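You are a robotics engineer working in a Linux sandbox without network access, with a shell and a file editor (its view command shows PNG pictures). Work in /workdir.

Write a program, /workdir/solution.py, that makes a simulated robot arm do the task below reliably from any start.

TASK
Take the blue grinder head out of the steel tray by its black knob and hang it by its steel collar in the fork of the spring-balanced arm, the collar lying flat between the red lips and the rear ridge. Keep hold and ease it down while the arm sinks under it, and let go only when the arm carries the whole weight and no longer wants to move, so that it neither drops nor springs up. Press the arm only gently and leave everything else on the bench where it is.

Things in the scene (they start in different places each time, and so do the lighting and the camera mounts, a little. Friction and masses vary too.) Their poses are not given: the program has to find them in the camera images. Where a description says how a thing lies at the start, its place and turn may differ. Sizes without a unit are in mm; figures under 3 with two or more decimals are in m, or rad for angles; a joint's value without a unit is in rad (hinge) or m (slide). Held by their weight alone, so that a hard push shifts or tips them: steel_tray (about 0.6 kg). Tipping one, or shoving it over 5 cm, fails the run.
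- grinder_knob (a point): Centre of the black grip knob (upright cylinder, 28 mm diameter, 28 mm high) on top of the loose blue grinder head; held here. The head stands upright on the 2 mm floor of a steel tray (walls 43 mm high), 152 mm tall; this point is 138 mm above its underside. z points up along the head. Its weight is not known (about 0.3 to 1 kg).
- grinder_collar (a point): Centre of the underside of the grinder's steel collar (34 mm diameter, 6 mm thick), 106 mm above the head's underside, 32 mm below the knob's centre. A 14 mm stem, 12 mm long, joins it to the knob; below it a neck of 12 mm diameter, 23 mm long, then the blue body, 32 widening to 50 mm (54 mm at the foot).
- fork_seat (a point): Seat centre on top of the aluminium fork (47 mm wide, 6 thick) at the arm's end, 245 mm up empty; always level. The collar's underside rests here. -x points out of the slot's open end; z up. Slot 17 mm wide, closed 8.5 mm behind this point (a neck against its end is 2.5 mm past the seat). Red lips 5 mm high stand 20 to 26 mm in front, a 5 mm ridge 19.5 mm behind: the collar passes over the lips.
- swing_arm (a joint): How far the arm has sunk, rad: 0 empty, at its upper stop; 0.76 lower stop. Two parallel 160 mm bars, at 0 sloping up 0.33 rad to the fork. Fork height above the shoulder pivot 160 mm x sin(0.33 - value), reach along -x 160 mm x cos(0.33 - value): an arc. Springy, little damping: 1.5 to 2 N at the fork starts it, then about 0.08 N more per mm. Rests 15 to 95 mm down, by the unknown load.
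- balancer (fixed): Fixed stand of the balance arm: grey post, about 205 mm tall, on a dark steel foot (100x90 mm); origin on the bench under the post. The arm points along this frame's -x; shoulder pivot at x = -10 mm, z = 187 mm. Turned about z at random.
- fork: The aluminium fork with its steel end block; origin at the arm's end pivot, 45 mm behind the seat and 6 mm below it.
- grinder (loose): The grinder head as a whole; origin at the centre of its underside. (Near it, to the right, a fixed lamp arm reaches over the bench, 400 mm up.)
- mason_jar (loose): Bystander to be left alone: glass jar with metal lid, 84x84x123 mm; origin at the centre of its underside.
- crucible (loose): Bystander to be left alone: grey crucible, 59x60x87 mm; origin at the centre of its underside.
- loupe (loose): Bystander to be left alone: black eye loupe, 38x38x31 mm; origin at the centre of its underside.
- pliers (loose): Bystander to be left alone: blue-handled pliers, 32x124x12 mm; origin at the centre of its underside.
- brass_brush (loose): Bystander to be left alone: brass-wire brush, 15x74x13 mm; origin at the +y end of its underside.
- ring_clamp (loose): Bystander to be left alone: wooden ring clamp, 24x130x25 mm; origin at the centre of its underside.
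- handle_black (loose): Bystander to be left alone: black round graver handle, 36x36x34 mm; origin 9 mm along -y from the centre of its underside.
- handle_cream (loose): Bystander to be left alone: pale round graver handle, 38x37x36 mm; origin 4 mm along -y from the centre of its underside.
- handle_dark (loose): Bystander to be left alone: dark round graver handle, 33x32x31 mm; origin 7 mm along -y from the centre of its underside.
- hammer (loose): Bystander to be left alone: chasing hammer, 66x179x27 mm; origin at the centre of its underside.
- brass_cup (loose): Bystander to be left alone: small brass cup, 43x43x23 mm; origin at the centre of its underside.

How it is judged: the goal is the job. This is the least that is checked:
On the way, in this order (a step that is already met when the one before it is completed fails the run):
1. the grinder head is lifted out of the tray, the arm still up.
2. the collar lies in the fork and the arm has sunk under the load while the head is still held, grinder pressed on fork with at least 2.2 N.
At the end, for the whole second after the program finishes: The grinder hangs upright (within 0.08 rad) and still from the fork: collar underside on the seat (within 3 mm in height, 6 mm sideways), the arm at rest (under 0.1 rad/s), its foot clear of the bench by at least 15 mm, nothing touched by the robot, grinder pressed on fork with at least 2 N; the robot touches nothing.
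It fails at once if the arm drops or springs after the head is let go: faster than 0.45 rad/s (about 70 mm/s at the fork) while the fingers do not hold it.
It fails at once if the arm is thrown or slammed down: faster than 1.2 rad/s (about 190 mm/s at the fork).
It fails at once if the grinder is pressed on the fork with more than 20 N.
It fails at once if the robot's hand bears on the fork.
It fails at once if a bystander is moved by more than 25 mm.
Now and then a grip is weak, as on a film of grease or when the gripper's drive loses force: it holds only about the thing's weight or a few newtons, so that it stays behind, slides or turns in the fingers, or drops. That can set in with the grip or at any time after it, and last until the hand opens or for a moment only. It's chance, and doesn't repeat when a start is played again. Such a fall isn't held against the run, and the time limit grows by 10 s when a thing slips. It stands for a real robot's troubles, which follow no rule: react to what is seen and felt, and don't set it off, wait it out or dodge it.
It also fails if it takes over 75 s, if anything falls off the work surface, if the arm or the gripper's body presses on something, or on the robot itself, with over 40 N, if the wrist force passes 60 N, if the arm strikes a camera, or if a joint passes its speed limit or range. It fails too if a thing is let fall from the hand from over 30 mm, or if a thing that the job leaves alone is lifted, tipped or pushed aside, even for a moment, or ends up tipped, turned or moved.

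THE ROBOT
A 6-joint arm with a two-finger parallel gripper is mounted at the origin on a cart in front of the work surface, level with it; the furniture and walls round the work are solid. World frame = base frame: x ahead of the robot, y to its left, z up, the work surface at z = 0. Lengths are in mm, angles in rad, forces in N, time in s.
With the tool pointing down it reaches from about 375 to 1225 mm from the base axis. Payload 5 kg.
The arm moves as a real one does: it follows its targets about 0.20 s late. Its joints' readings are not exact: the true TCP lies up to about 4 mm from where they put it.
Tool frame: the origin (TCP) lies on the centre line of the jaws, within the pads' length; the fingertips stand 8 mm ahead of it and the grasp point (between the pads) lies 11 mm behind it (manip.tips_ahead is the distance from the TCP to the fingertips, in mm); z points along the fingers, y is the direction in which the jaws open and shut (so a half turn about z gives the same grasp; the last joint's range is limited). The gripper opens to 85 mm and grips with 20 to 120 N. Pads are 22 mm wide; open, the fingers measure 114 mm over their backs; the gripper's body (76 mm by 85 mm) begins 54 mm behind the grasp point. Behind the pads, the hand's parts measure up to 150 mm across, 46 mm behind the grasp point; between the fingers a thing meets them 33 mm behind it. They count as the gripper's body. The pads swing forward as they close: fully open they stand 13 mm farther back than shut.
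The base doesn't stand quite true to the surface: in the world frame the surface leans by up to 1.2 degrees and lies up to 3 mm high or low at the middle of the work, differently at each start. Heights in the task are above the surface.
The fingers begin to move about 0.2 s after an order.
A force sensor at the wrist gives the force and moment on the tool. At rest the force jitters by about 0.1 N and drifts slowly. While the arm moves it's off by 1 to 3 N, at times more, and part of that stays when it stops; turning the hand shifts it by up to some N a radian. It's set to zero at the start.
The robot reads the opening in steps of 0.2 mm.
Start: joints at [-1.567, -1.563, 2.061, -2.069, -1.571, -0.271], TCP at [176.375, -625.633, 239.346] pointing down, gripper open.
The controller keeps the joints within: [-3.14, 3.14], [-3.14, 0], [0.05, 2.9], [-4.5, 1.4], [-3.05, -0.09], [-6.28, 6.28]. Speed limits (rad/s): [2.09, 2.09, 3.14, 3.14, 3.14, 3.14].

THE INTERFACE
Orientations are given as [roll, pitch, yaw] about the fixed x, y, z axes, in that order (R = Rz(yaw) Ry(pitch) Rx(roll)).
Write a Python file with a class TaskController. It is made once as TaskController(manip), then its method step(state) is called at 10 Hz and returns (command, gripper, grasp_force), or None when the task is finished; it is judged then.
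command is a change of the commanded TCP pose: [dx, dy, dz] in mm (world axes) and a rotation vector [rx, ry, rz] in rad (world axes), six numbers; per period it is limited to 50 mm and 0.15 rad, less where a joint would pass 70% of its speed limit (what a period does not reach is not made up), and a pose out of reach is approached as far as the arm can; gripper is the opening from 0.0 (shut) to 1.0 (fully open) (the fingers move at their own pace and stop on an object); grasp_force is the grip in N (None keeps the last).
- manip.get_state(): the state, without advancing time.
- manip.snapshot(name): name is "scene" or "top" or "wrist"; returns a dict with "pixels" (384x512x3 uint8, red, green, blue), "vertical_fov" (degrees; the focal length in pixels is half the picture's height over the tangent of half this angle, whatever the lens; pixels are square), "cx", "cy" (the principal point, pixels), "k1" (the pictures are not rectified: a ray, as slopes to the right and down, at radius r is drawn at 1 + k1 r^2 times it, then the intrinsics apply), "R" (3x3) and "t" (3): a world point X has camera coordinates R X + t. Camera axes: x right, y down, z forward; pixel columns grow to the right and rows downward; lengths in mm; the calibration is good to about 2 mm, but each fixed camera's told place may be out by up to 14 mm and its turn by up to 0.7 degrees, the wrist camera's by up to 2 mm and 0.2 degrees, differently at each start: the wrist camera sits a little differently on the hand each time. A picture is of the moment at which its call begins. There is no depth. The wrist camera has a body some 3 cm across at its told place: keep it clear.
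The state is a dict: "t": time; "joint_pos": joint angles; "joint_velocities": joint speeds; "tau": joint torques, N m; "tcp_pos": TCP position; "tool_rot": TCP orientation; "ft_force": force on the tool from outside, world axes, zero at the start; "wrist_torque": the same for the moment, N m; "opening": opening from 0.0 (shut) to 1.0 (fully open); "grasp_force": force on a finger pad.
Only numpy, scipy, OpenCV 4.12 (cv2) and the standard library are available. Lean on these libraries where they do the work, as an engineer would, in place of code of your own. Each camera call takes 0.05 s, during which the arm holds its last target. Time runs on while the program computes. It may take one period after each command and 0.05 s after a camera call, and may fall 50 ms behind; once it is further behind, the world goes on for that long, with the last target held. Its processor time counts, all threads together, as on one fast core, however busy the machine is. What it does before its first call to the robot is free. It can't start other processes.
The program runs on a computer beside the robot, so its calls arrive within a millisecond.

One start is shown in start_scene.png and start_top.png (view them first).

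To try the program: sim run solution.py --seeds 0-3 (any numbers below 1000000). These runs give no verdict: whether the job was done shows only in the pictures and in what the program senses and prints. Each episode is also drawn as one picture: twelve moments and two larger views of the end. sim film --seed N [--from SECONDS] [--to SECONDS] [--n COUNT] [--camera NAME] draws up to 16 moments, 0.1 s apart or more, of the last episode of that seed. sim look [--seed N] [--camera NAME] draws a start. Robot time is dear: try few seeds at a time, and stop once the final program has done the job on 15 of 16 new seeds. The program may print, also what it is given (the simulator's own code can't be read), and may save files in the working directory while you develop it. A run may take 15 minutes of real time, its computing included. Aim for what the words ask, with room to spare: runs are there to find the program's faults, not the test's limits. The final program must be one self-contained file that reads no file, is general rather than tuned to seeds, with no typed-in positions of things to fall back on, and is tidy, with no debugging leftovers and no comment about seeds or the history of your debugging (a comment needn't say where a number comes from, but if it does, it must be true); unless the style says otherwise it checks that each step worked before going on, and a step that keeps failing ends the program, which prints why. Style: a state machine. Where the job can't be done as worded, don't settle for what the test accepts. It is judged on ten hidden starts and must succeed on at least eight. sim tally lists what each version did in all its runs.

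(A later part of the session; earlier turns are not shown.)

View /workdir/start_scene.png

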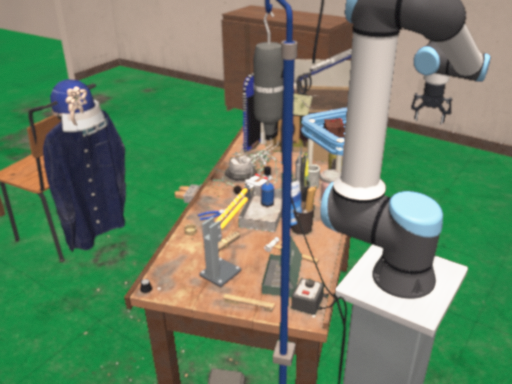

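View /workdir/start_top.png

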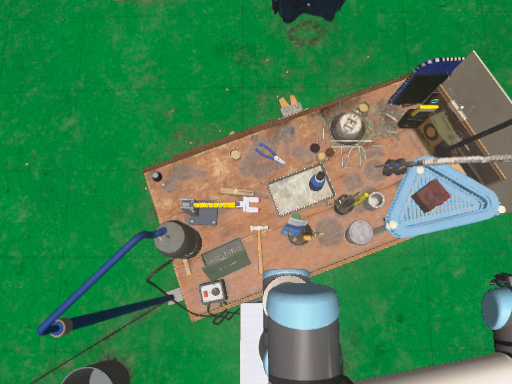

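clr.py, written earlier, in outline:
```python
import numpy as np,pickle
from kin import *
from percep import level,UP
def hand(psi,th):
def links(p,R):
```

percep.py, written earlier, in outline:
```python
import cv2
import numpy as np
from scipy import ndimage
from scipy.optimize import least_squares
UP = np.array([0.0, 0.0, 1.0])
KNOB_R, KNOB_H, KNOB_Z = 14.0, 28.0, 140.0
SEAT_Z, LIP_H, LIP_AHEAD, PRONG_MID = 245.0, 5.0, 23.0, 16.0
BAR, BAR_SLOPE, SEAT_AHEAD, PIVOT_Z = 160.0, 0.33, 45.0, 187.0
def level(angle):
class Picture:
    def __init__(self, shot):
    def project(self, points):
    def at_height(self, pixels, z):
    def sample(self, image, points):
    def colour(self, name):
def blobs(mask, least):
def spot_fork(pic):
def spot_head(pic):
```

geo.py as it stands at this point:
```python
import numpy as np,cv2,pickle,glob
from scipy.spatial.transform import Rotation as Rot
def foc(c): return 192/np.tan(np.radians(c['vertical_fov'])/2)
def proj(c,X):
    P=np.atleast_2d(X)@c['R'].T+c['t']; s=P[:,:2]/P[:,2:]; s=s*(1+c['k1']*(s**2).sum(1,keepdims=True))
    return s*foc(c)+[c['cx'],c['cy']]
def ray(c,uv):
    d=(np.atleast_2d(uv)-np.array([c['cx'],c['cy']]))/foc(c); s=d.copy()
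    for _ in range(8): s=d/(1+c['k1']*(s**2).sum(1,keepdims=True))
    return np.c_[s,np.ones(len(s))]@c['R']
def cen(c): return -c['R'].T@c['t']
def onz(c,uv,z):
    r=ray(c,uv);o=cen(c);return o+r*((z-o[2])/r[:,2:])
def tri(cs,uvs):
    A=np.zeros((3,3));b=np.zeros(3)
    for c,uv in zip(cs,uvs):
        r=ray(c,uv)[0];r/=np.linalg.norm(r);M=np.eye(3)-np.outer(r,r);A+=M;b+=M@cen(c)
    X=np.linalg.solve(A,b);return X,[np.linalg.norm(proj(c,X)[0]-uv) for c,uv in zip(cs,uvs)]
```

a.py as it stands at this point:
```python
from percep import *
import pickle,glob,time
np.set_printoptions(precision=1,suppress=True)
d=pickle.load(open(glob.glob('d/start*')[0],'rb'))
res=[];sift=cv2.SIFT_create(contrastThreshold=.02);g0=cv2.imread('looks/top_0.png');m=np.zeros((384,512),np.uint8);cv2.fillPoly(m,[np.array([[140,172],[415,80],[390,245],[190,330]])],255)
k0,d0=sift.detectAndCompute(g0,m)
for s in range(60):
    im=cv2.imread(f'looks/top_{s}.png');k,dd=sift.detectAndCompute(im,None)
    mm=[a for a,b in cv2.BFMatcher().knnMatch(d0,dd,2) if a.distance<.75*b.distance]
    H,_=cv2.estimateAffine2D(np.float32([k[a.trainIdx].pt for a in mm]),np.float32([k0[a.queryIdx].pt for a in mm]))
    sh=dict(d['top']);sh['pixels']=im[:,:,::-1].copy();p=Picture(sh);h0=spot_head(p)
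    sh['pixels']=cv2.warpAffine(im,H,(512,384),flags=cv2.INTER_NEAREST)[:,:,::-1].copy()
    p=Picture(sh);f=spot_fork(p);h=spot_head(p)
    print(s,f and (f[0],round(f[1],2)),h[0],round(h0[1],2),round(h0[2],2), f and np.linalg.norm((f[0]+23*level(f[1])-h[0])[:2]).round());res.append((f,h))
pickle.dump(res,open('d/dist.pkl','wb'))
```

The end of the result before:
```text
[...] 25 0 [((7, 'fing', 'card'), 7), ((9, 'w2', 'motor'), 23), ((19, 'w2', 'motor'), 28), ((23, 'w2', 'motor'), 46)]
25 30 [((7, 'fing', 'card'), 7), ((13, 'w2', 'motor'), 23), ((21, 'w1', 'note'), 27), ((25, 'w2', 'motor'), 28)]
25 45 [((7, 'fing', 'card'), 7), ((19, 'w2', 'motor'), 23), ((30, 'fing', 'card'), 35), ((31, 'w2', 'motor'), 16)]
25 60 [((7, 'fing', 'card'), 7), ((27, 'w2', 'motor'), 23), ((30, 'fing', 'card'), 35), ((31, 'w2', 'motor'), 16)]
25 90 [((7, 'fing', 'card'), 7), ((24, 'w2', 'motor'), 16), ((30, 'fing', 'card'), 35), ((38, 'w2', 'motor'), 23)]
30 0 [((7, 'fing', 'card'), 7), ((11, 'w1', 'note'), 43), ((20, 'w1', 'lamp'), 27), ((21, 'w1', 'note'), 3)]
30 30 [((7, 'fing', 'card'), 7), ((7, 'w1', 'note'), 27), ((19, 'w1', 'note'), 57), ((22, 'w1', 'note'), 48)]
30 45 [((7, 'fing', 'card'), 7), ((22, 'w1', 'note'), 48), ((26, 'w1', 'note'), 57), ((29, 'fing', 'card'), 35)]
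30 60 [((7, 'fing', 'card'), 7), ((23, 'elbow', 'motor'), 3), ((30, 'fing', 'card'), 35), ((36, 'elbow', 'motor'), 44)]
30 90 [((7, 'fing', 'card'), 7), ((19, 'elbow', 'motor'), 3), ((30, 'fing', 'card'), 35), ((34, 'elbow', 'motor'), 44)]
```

```bash
cd /workdir; cat > clr2.py <<'E'
from clr import *
res=pickle.load(open('d/dist.pkl','rb'))
HAND=np.array([(0,sy*y,z,r) for sy in(1,-1) for y,z,r in((32,-5,16),(42,-35,20),(48,-57,24))]+[(0,0,-95,50),(0,0,-140,48),(78,-18,-134,24),(50,-10,-134,24)],float)
def fclear(knob,R,f):
    o=level(f[1]);s=np.cross(UP,o)
    pts=np.array([f[0]+a*o+b*s+5*UP for a in range(-55,27,9) for b in(-23,0,23)]+[f[0]+a*o+(5+(a+45)*.33)*UP for a in range(-220,-50,10)])
    P=knob+R[:,2]*11+HAND[:,:3]@R.T;d=P[:,None]-pts;d[...,2]=np.maximum(d[...,2],0)
    return (np.linalg.norm(d,axis=2)-HAND[:,3:]).min()
th=np.radians(25)
ang=np.arange(-180,180,30);print('   ',*['%8d'%a for a in ang])
for s,(f,h) in enumerate(res):
    if s in(0,3,5,6,7,8,14,18,20,22,27,35,39,42,48,52,54,57):
        row=[]
        for a in ang:
            R=hand(np.radians(a)+np.pi,th)
            row.append('%4d/%-3d'%(fclear(h[0],R,f),min(clear(h[0]+UP*dz,R)[0] for dz in(-10,60,150,220))))
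        print('%3d'%s,*row)
for a in(-70,-60,-50,-40,-30,-20):
    R=hand(np.radians(a)+np.pi,th);ob={k:v for k,v in OB.items() if k!='card'}
    print(a,sorted((min(clear(f[0]+UP*dz+level(f[1])*dx,R,ob) for dx,dz in((0,30),(0,-65),(60,30),(60,90),(0,90))),s) for s,(f,h) in enumerate(res))[:5])
E
python3 clr2.py
```

```text
        -180     -150     -120      -90      -60      -30        0       30       60       90      120      150
  0  -16/24     5/27    19/40    25/29    19/52     4/26   -13/50   -14/55   -29/55   -36/45   -32/41   -20/33 
  3   85/40    94/38    90/48    70/58    52/51    52/34    29/67    26/72    41/72    51/32    62/21    82/50 
  5  -33/44   -16/47   -16/59    -2/36    12/31    17/12    13/47    -2/79   -21/79   -17/54   -38/41   -48/53 
  6    3/81    21/77    39/21    42/25    52/-21   44/-25   29/22     6/68    10/98   -14/102  -19/82     3/86 
  7   16/46    39/54    38/26    58/1     68/17    74/-9    84/20    66/68    45/81    36/80    24/63    11/49 
  8   93/80    95/39   113/-25  121/-20  128/-24  137/-49  120/-18   98/30    91/77    78/104   65/88    72/78 
 14  121/38   142/52   144/10   152/-40  155/5    135/-2   117/8    115/54    95/68    87/58    99/42   114/35 
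 18   46/78    68/75    71/18    80/20    75/-18   56/-27   37/19    38/65    15/100   11/102   26/82    35/83 
 20   24/70    25/73    42/13    58/9     61/-10   72/-29   63/13    43/60    26/103   26/99     3/82     2/73 
 22   85/81    87/125  106/94   114/35   120/15   130/50   114/41    92/52    84/80    71/88    57/47    64/47 
 27   50/32    60/31    45/41    23/49     9/54     6/33   -15/62    -9/63    10/63    12/34    29/27    44/43 
 35  102/69   109/23   121/-42  139/-26  142/-34  151/-56  147/-31  125/17   110/65   106/93    86/93    85/86 
 39   34/34    44/34    49/44    60/49    45/51    21/30     9/61     1/66   -14/66    -8/36    15/28    12/45 
 42  171/70   185/34   198/-29  203/-43  213/-15  202/-39  180/-25  170/24   159/76   144/88   147/76   166/69 
 48   11/34    17/34    13/44    -2/49   -17/51   -17/30   -32/61   -47/66   -38/66   -19/36   -21/28    -4/45 
 52   -7/43   -12/44    10/56    22/43    27/36    37/18    21/53     3/77   -17/77   -13/48   -36/36   -28/53 
 54   82/77   104/37   108/-28  115/-29  118/-20   96/-46   80/-22   77/27    57/76    50/99    61/83    77/74 
 57   51/68    73/53    75/-12   83/-21   78/-11   56/-37   43/-9    35/40    18/88    15/94    32/77    41/67 
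-70 [((15, 'w2', 'motor'), 23), ((17, 'w1', 'note'), 27), ((25, 'w2', 'motor'), 28), ((28, 'w1', 'note'), 43), ((31, 'w2', 'motor'), 16)]
-60 [((20, 'w2', 'motor'), 23), ((21, 'w1', 'note'), 27), ((29, 'w2', 'motor'), 28), ((31, 'w2', 'motor'), 16), ((36, 'w1', 'note'), 43)]
-50 [((25, 'w2', 'motor'), 23), ((31, 'w2', 'motor'), 16), ((32, 'w1', 'note'), 27), ((33, 'w2', 'motor'), 28), ((38, 'w1', 'note'), 48)]
-40 [((30, 'w2', 'motor'), 23), ((31, 'w2', 'motor'), 16), ((37, 'w2', 'motor'), 28), ((45, 'w1', 'note'), 48), ((47, 'w1', 'note'), 27)]
-30 [((30, 'w2', 'motor'), 16), ((34, 'w2', 'motor'), 23), ((40, 'w2', 'motor'), 28), ((46, 'elbow', 'motor'), 3), ((50, 'w2', 'motor'), 47)]
-20 [((28, 'w2', 'motor'), 16), ((37, 'w2', 'motor'), 23), ((41, 'elbow', 'motor'), 3), ((41, 'w2', 'motor'), 28), ((46, 'w2', 'motor'), 47)]
```

```bash
cd /workdir; cat > base.txt <<'E'

import pickle,time
from scipy.spatial.transform import Rotation
def attitude(lean, tilt):
    h=-level(lean);z=np.sin(tilt)*h-np.cos(tilt)*UP;x=np.cos(tilt)*h+np.sin(tilt)*UP
    return np.c_[x,np.cross(z,x),z]
class TaskController:
    def __init__(s,m):
        s.m=m;s.g=None;s.log=[];s.shots=[];s.open=1.0;s.force=60;s.tag=''
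    def snap(s,n,tag):
        d=s.m.snapshot(n);s.shots.append(dict(d,tag=tag,cam=n,st=s.m.get_state()));return Picture(d)
    def step(s,st):
        s.st=st
        if s.g is None:
            R=Rotation.from_euler('xyz',st['tool_rot']).as_matrix()
            s.pose=np.r_[st['tcp_pos'],np.arctan2(-R[1,0],-R[0,0]),0];s.sent=(s.pose[:3].copy(),R);s.g=s.run()
        try: next(s.g)
        except StopIteration:
            pickle.dump((s.log,s.shots),open('/workdir/d/run_%d.pkl'%int(time.time()*1000),'wb'));return None
        s.log.append(dict(st,cmd=s.pose.copy(),tag=s.tag,oc=s.open))
        R=attitude(*s.pose[3:]);c=np.r_[s.pose[:3]-s.sent[0],Rotation.from_matrix(R@s.sent[1].T).as_rotvec()];s.sent=(s.pose[:3].copy(),R)
        return c,s.open,s.force
    def move(s,p,lean=None,tilt=None,v=250,lin=False):
        a=s.pose.copy();b=np.r_[p,a[3] if lean is None else lean,a[4] if tilt is None else tilt]
        D=np.linalg.norm((b-a)[:3])
        n=int(np.ceil(10*(D/v if lin else max(1.57*D/v,1.57*np.linalg.norm((b-a)[3:])/1.3,np.sqrt(D/150)))))
        for i in range(1,n+1):
            s.pose=a+(b-a)*(i/n if lin else (1-np.cos(np.pi*i/n))/2);yield
    def wait(s,t):
        for _ in range(round(t*10)): yield
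    def look(s,X,lean,tag,off=(0,0)):
        R=attitude(lean,TILT);yield from s.move(X-R@[78,-18,-134],lean,TILT);yield from s.wait(.6);return s.snap('wrist',tag)
TILT=np.radians(25);HL=np.radians(-35)
E
cat > e1.txt <<'E'
def run(s):
    p=s.snap('top','top');s.snap('scene','scene');seat,hd=spot_fork(p);knob=spot_head(p)[0];print(seat,hd,knob,s.pose)
    yield from s.move([200,-480,380])
    yield from s.move([350,-260,380],lean=np.radians(110))
    yield from s.wait(.5);s.snap('wrist','via')
    yield from s.move([450,-50,380],lean=np.radians(60))
    L=np.radians(60)
    yield from s.look(np.r_[knob[:2],480],L,'k0')
    yield from s.look(np.r_[knob[:2],370]+40*level(L),L,'k1')
    yield from s.look(np.r_[knob[:2],370]-60*level(L),L,'k2')
    yield from s.look(np.r_[knob[:2],480],L,'k3')
    yield from s.look(np.r_[seat[:2],480]+60*level(hd),HL,'f0')
    yield from s.look(np.r_[seat[:2],460],HL,'f1')
    yield from s.move(seat+UP*40+level(hd)*80);yield from s.wait(.6);s.snap('wrist','f2');s.snap('scene','f2');s.snap('top','f2')
    s.tag='ft';yield from s.wait(1.5)
    for v,ds in((30,(30,-30,-30)),(10,(-20,-10,10,10)),(3,(-6,-6)),(20,(40,-40,-10,-10))):
        for dz in ds:
            yield from s.move(s.pose[:3]+UP*dz,v=v,lin=True);yield from s.wait(1.2)
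TaskController.run=run
E
cat percep.py base.txt e1.txt > exp.py; sim run exp.py --seeds 1
cat > show.py <<'E'
import pickle,glob,sys,cv2,numpy as np
def load(k=-1): return pickle.load(open(sorted(glob.glob('/workdir/d/run_*'))[k],'rb'))
def sheet(shots,out,cols=3,sc=1.3):
    ims=[]
    for s in shots:
        i=cv2.resize(s['pixels'][:,:,::-1],None,fx=sc,fy=sc,interpolation=cv2.INTER_CUBIC);cv2.putText(i,s['tag'],(5,20),0,.7,(255,255,255),2);ims.append(i)
    while len(ims)%cols: ims.append(np.zeros_like(ims[0]))
    cv2.imwrite(out,np.vstack([np.hstack(ims[i:i+cols]) for i in range(0,len(ims),cols)]))
def plot(t,rows,out,W=1800,H=190):
    im=np.full((H*len(rows),W,3),255,np.uint8);X=lambda x:(70+(x-t[0])/(t[-1]-t[0])*(W-80))
    for k,(n,ys) in enumerate(rows):
        ys=np.array(ys,float).reshape(len(t),-1);lo,hi=ys.min(),ys.max()+1e-6;Y=lambda y:k*H+H-12-(y-lo)/(hi-lo)*(H-24)
        for x in range(int(t[0])+1,int(t[-1])+1):
            cv2.line(im,(int(X(x)),k*H),(int(X(x)),k*H+H),(225,225,225));
            if x%2==0 and k==0: cv2.putText(im,str(x),(int(X(x)),10),0,.4,(0,0,0))
        for y in np.linspace(lo,hi,5): cv2.line(im,(70,int(Y(y))),(W,int(Y(y))),(215,215,215));cv2.putText(im,'%.2f'%y,(2,int(Y(y))+4),0,.42,(0,0,0))
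        for j in range(ys.shape[1]): cv2.polylines(im,[np.int32(np.c_[X(t),Y(ys[:,j])])],False,[(0,0,220),(0,150,0),(220,0,0)][j%3],1,cv2.LINE_AA)
        cv2.putText(im,n,(80,k*H+25),0,.6,(0,0,0),2)
    cv2.imwrite(out,im)
if __name__=='__main__':
    log,shots=load(int(sys.argv[1]) if len(sys.argv)>1 else -1);sheet(shots[2:],'m1.png')
    g=lambda k:np.array([l[k] for l in log]);t=g('t')
    plot(t,[('z',np.c_[g('tcp_pos')[:,2],g('cmd')[:,2]]),('lean',g('cmd')[:,3:]),('Fz',g('ft_force')[:,2]),('Fxy',g('ft_force')[:,:2]),('M',g('wrist_torque')),('open',np.c_[g('opening'),g('oc')]),('grip',g('grasp_force'))],'m2.png')
E
python3 show.py
```

View /workdir/m1.png

View /workdir/m2.png

```text
seed 1: ran (52.5 s)
  peaks (forces smoothed over 0.04 s; joint_speed as a share of its limit): {'wrist_N': 7.64, 'joint_speed': 0.46}
  printed:
    [491.02630257 152.03458703 245.        ] -1.744764991101787 [562.35169889 -59.42970038 140.        ] [ 176.37603463 -625.63322509  239.34482718    1.84559128    0.        ]
seed 1 drawn, picture: /workdir/pics/film_2_1.png
1 run
```

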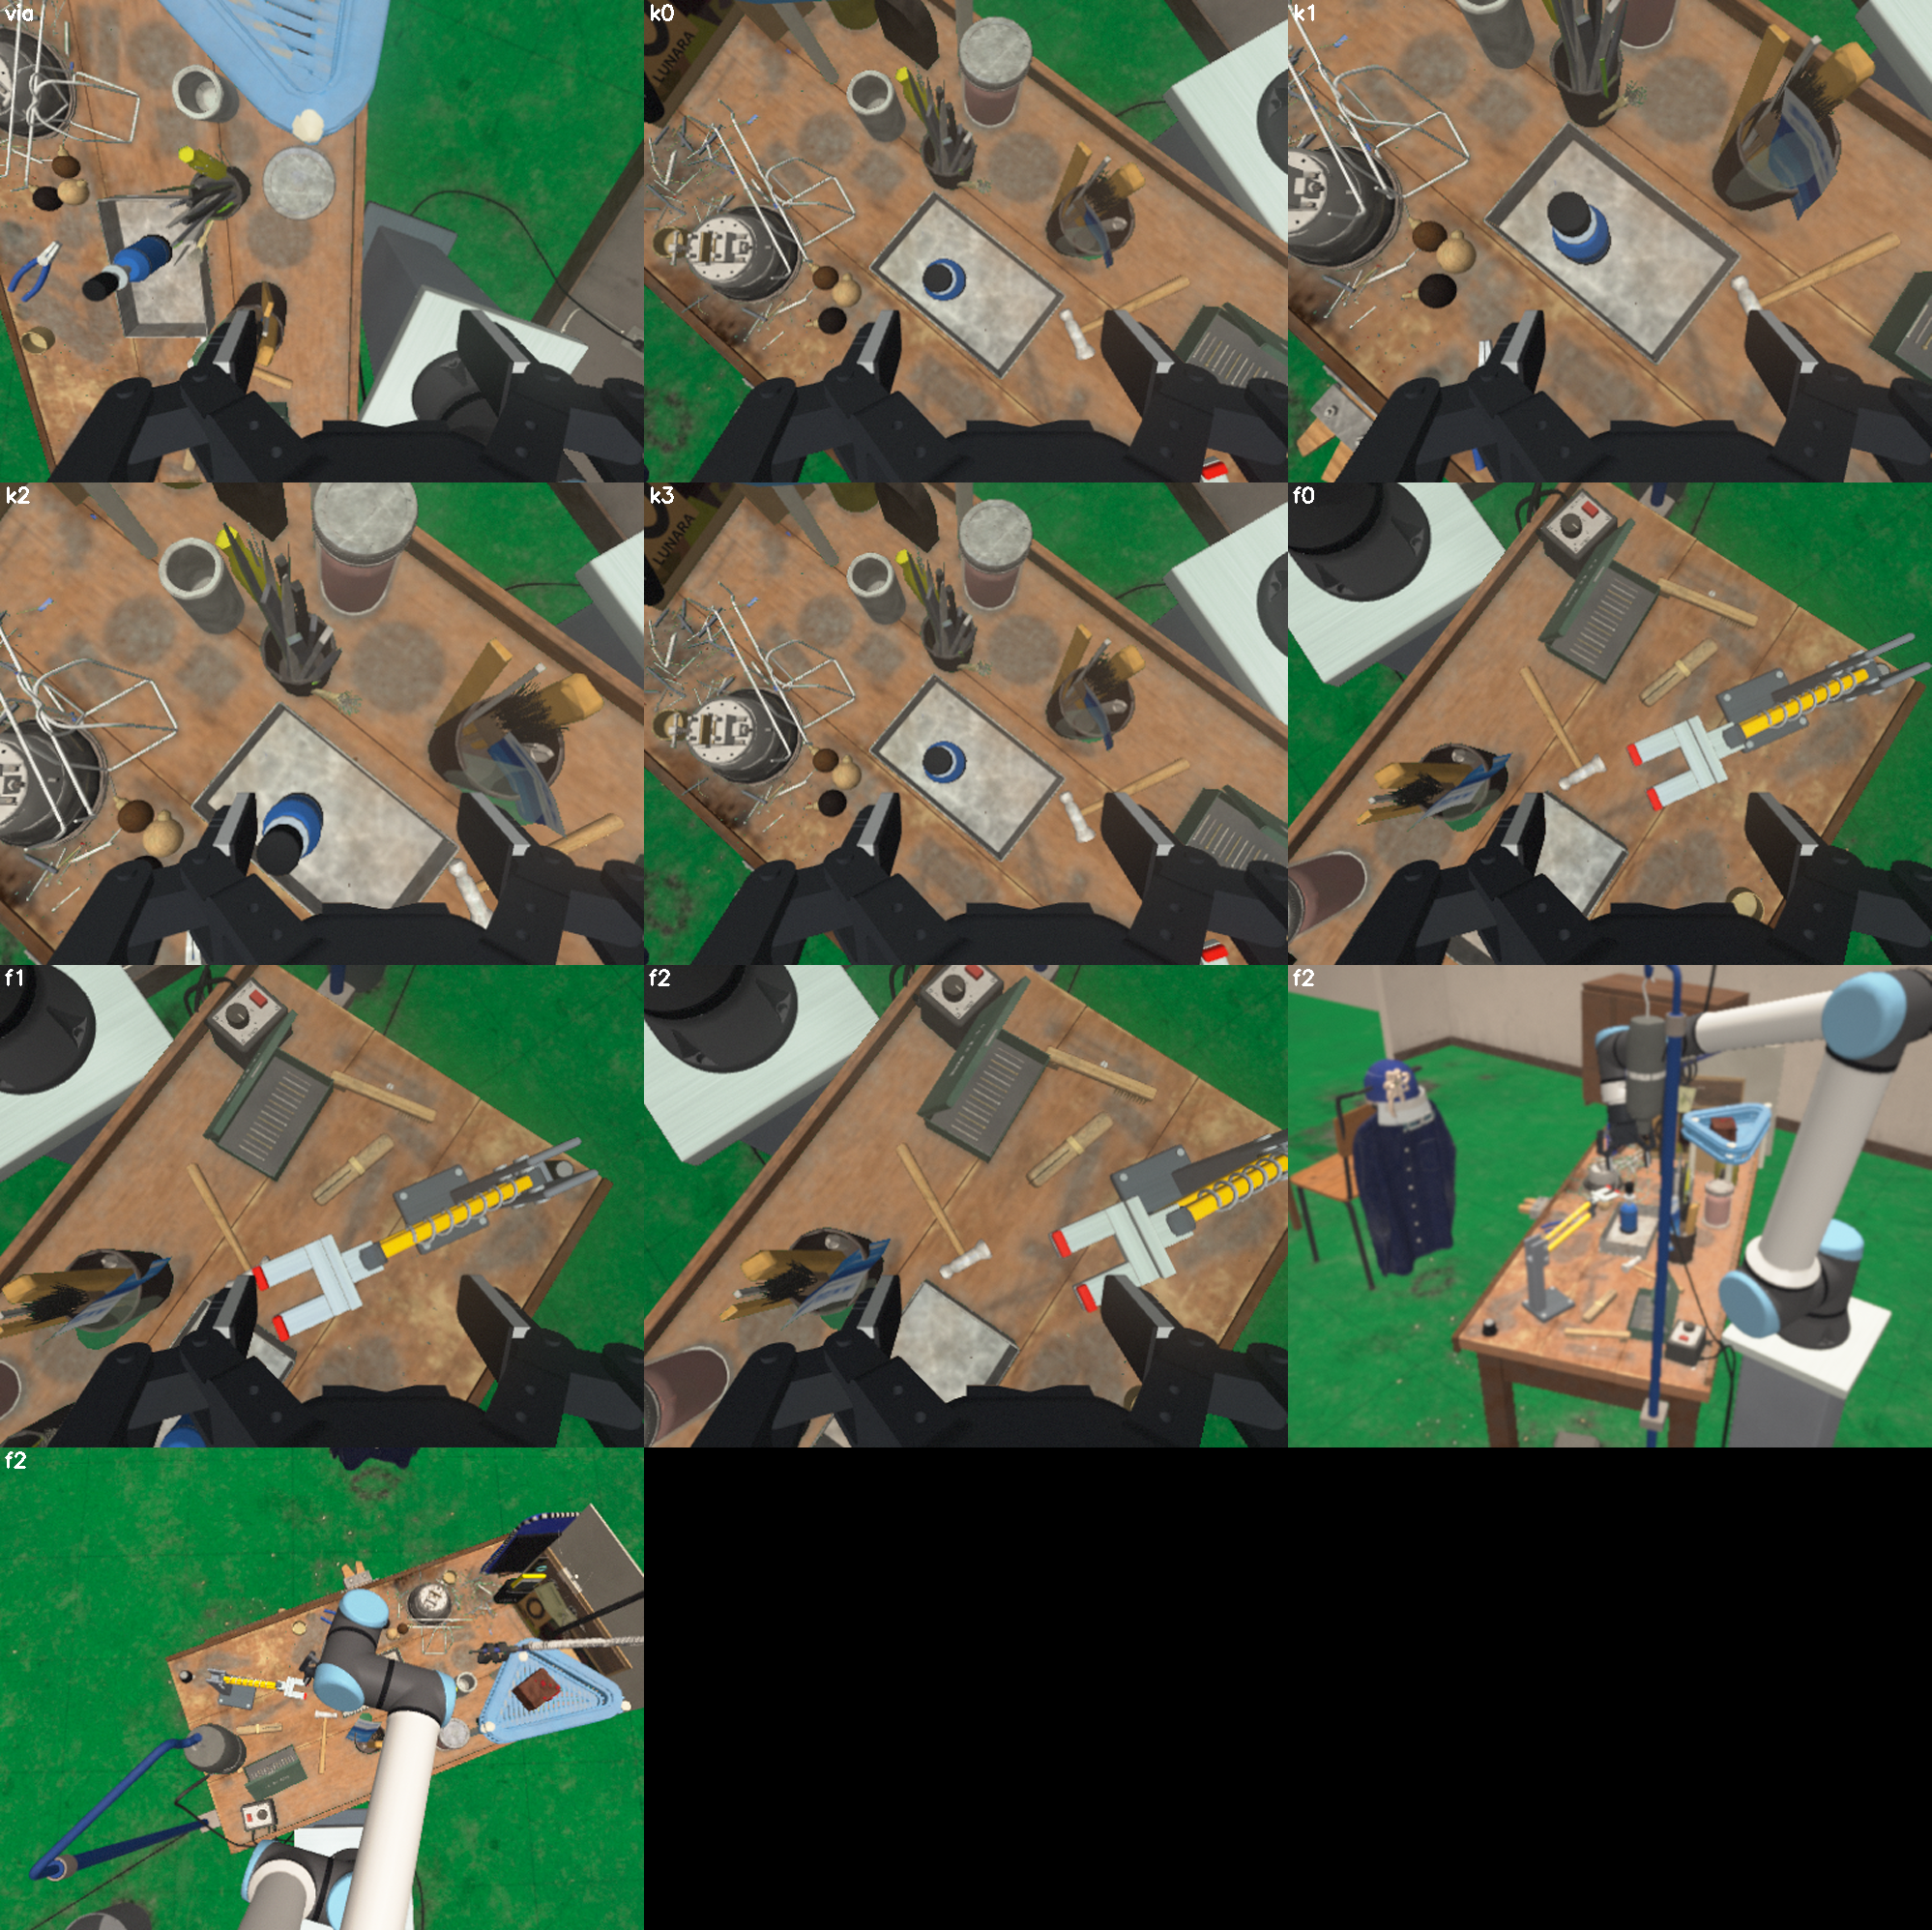

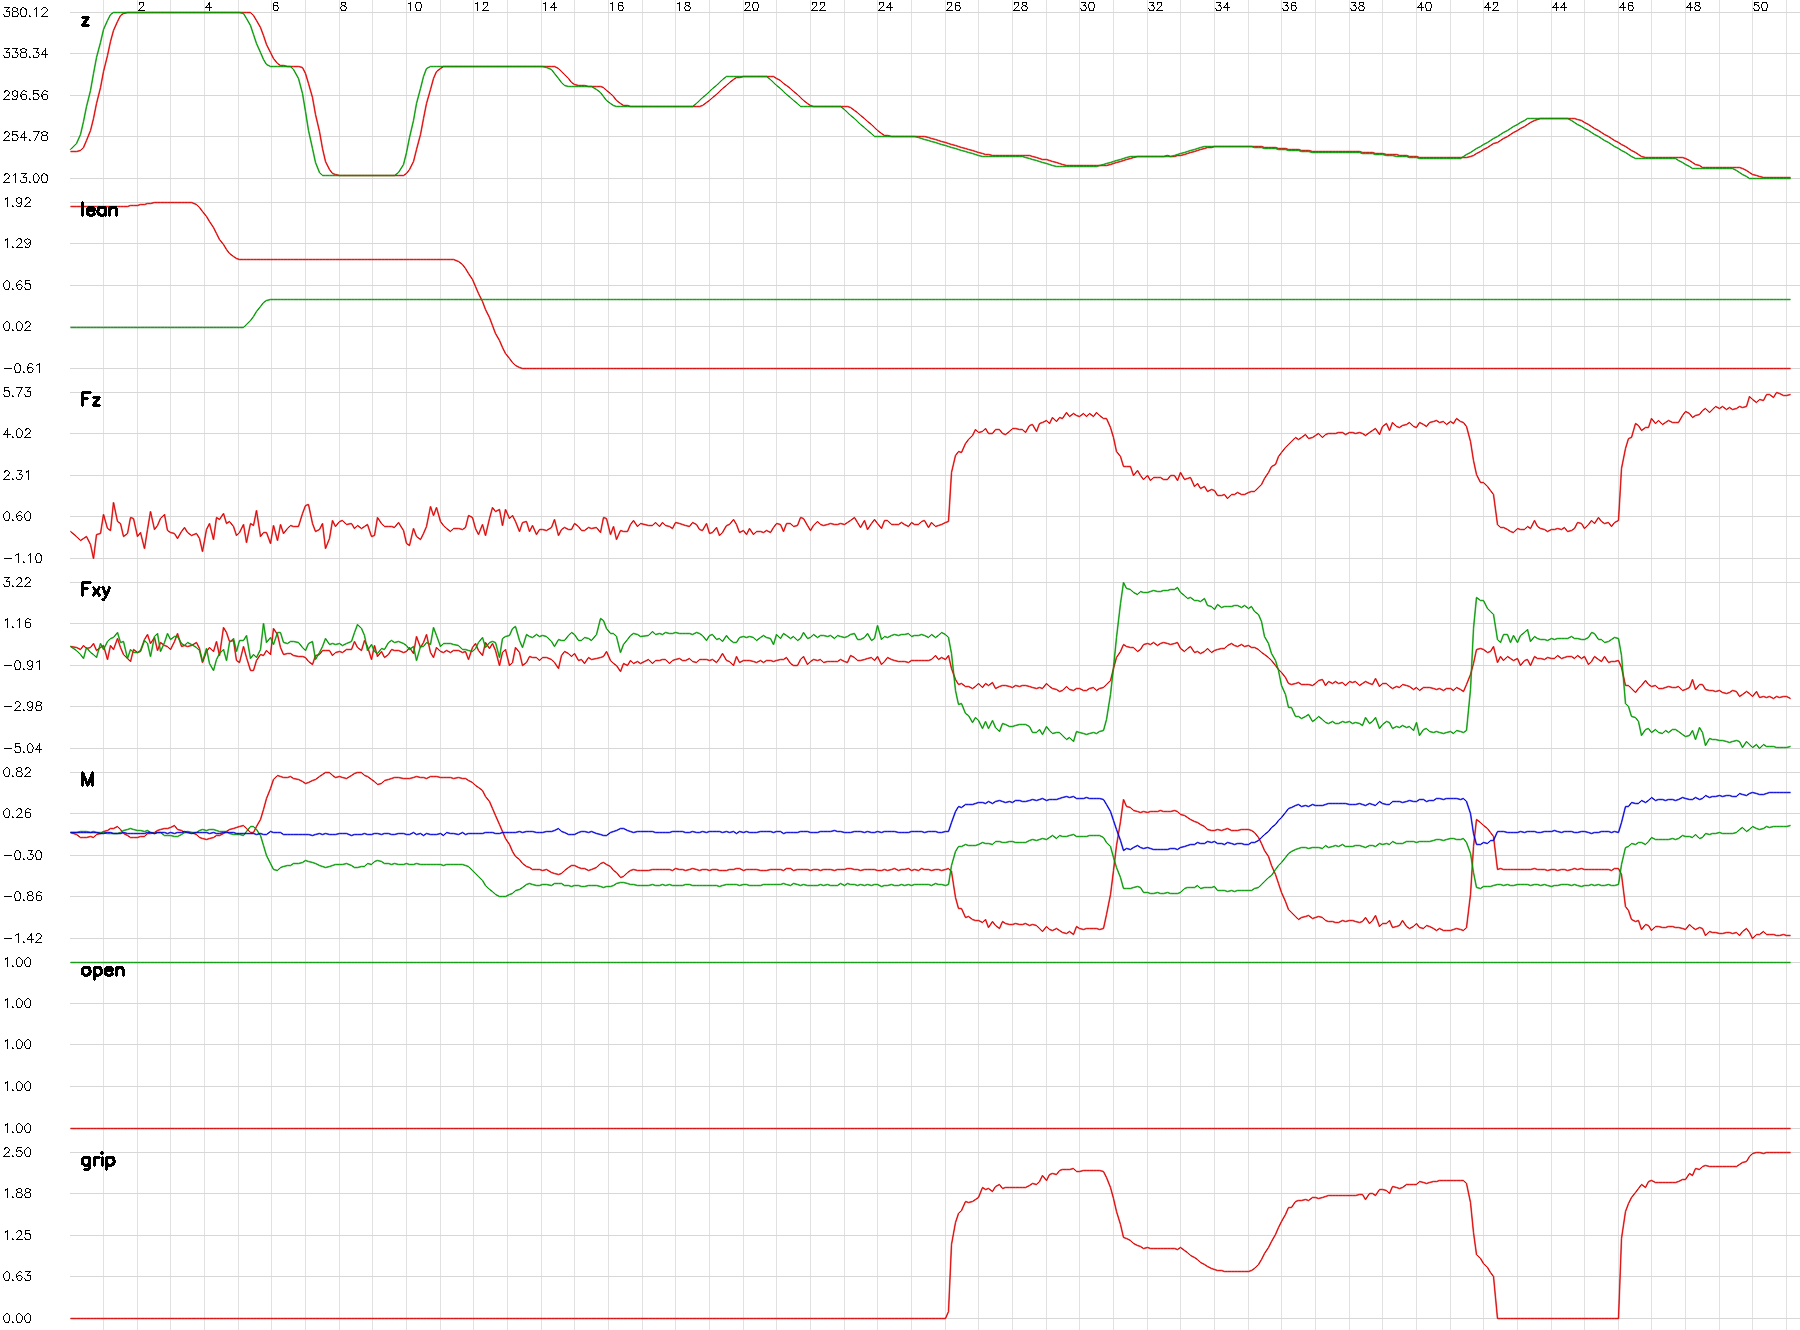

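```bash
cd /workdir; cat > a.py <<'E'
from percep import *
from show import load
import geo
np.set_printoptions(precision=2,suppress=True)
log,shots=load();S={s['tag']:s for s in shots if s['cam']=='wrist'}
L={}
for t in('f0','f1','f2'):
    p=Picture(S[t]);b=[x.mean(0) for x in blobs(p.colour('red')&(p.sat>180),20)];print(t,b,p.eye);L[t]=sorted([x for x in b if x[1]>150],key=lambda x:x[1])
P=[geo.tri([S[t] for t in('f0','f1','f2')],[L[t][i] for t in('f0','f1','f2')]) for i in(0,1)];print(P,np.linalg.norm(P[0][0]-P[1][0]))
m=(P[0][0]+P[1][0])/2;a=P[1][0]-P[0][0];a[2]=0;a/=np.linalg.norm(a);o=np.cross(a,UP);o*=-np.sign(o[1]);seat=m-23*o-5*UP;print(seat,np.arctan2(o[1],o[0]))
ims=[]
for t in('f0','f1','f2'):
    p=Picture(S[t]);u,v=np.meshgrid(np.arange(-40,70,.125),np.arange(-35,35,.125));X=seat-u[...,None]*o+v[...,None]*a
    uv=p.project(X).astype(np.float32);im=cv2.remap(p.rgb[:,:,::-1],uv,None,cv2.INTER_CUBIC)
    for x in range(-40,70,10):
        for y in range(-30,35,10): cv2.circle(im,((x+40)*8,(y+35)*8),2 if x or y else 5,(255,0,255),-1)
    ims.append(im)
ks=[]
for t in('k0','k1','k2'):
    p=Picture(S[t]);k=spot_head(p);print(k);c=p.project(k[0]).astype(int);ks.append(cv2.resize(p.rgb[c[1]-35:c[1]+35,c[0]-55:c[0]+55,::-1],None,fx=8,fy=8,interpolation=cv2.INTER_CUBIC))
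cv2.imwrite('m1.png',np.hstack([np.vstack(ims),np.vstack(ks)]))
for l in log[165:260:6]: print(round(l['t'],1),l['tcp_pos']-l['cmd'][:3],l['ft_force'])
print(np.diff([l['t'] for l in log[:60]]))
E
python3 a.py
```

View /workdir/m1.png

```text
f0 [array([275.19, 216.18]), array([290.96, 251.86])] [480.83  92.44 480.32]
f1 [array([206.72, 249.25]), array([222.87, 288.83])] [491.2  151.51 460.33]
f2 [array([331.57, 221.38]), array([351.78, 264.79])] [455.54  66.12 439.74]
[(array([482.31, 113.52, 246.8 ]), [np.float64(0.30199434648015755), np.float64(0.699540814954281), np.float64(0.41645034215573035)]), (array([513.81, 107.11, 246.35]), [np.float64(0.0731214894285713), np.float64(0.3090969123339213), np.float64(0.3069621495033625)])] 32.147220976399595
[502.65 132.85 241.57] -1.7716932238461713
(array([579.77, -81.68, 140.  ]), np.float64(1.0), np.float64(0.02531003726823557))
(array([585.84, -75.23, 140.  ]), np.float64(0.268753487511969), np.float64(0.0))
(array([578.82, -87.63, 140.  ]), np.float64(0.29758813193723377), np.float64(0.0))
16.9 [0.02 0.05 0.01] [-0.81  0.52  0.31]
17.7 [0. 0. 0.] [-0.65  0.69  0.24]
18.3 [ 0. -0.  0.] [-0.69  0.68  0.25]
18.9 [-0.02  0.   -8.29] [-0.64  0.31  0.33]
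19.5 [ 0.01  0.   -8.7 ] [-0.67  0.56  0.24]
20.1 [ 0.    0.   -0.05] [-0.71  0.43 -0.13]
20.7 [ 0. -0.  0.] [-0.68  0.48  0.04]
21.3 [ 0.01 -0.    8.64] [-0.56  0.57  0.3 ]
21.9 [-0.01  0.    2.82] [-0.9   0.41  0.22]
22.5 [ 0.   -0.    0.01] [-0.73  0.53  0.28]
23.1 [ 0.02 -0.    5.87] [-0.76  0.53  0.38]
23.7 [ 0.01 -0.    8.68] [-0.61  0.66  0.09]
24.3 [-0.03  0.01  0.41] [-0.52  0.45  0.46]
24.9 [0. 0. 0.] [-0.77  0.67  0.19]
25.5 [ 0.01 -0.    2.76] [-0.71  0.45  0.14]
26.1 [ 0.  -0.   2.9] [-0.45  0.48  0.42]
[0.2  0.1  0.1  0.1  0.1  0.1  0.1  0.1  0.1  0.1  0.1  0.1  0.1  0.1
 0.1  0.1  0.1  0.1  0.1  0.1  0.1  0.1  0.1  0.1  0.1  0.1  0.1  0.1
 0.1  0.1  0.1  0.1  0.1  0.1  0.1  0.15 0.1  0.1  0.1  0.1  0.1  0.1
 0.1  0.1  0.1  0.1  0.1  0.1  0.1  0.1  0.1  0.1  0.1  0.1  0.1  0.1
 0.1  0.1  0.1 ]
```

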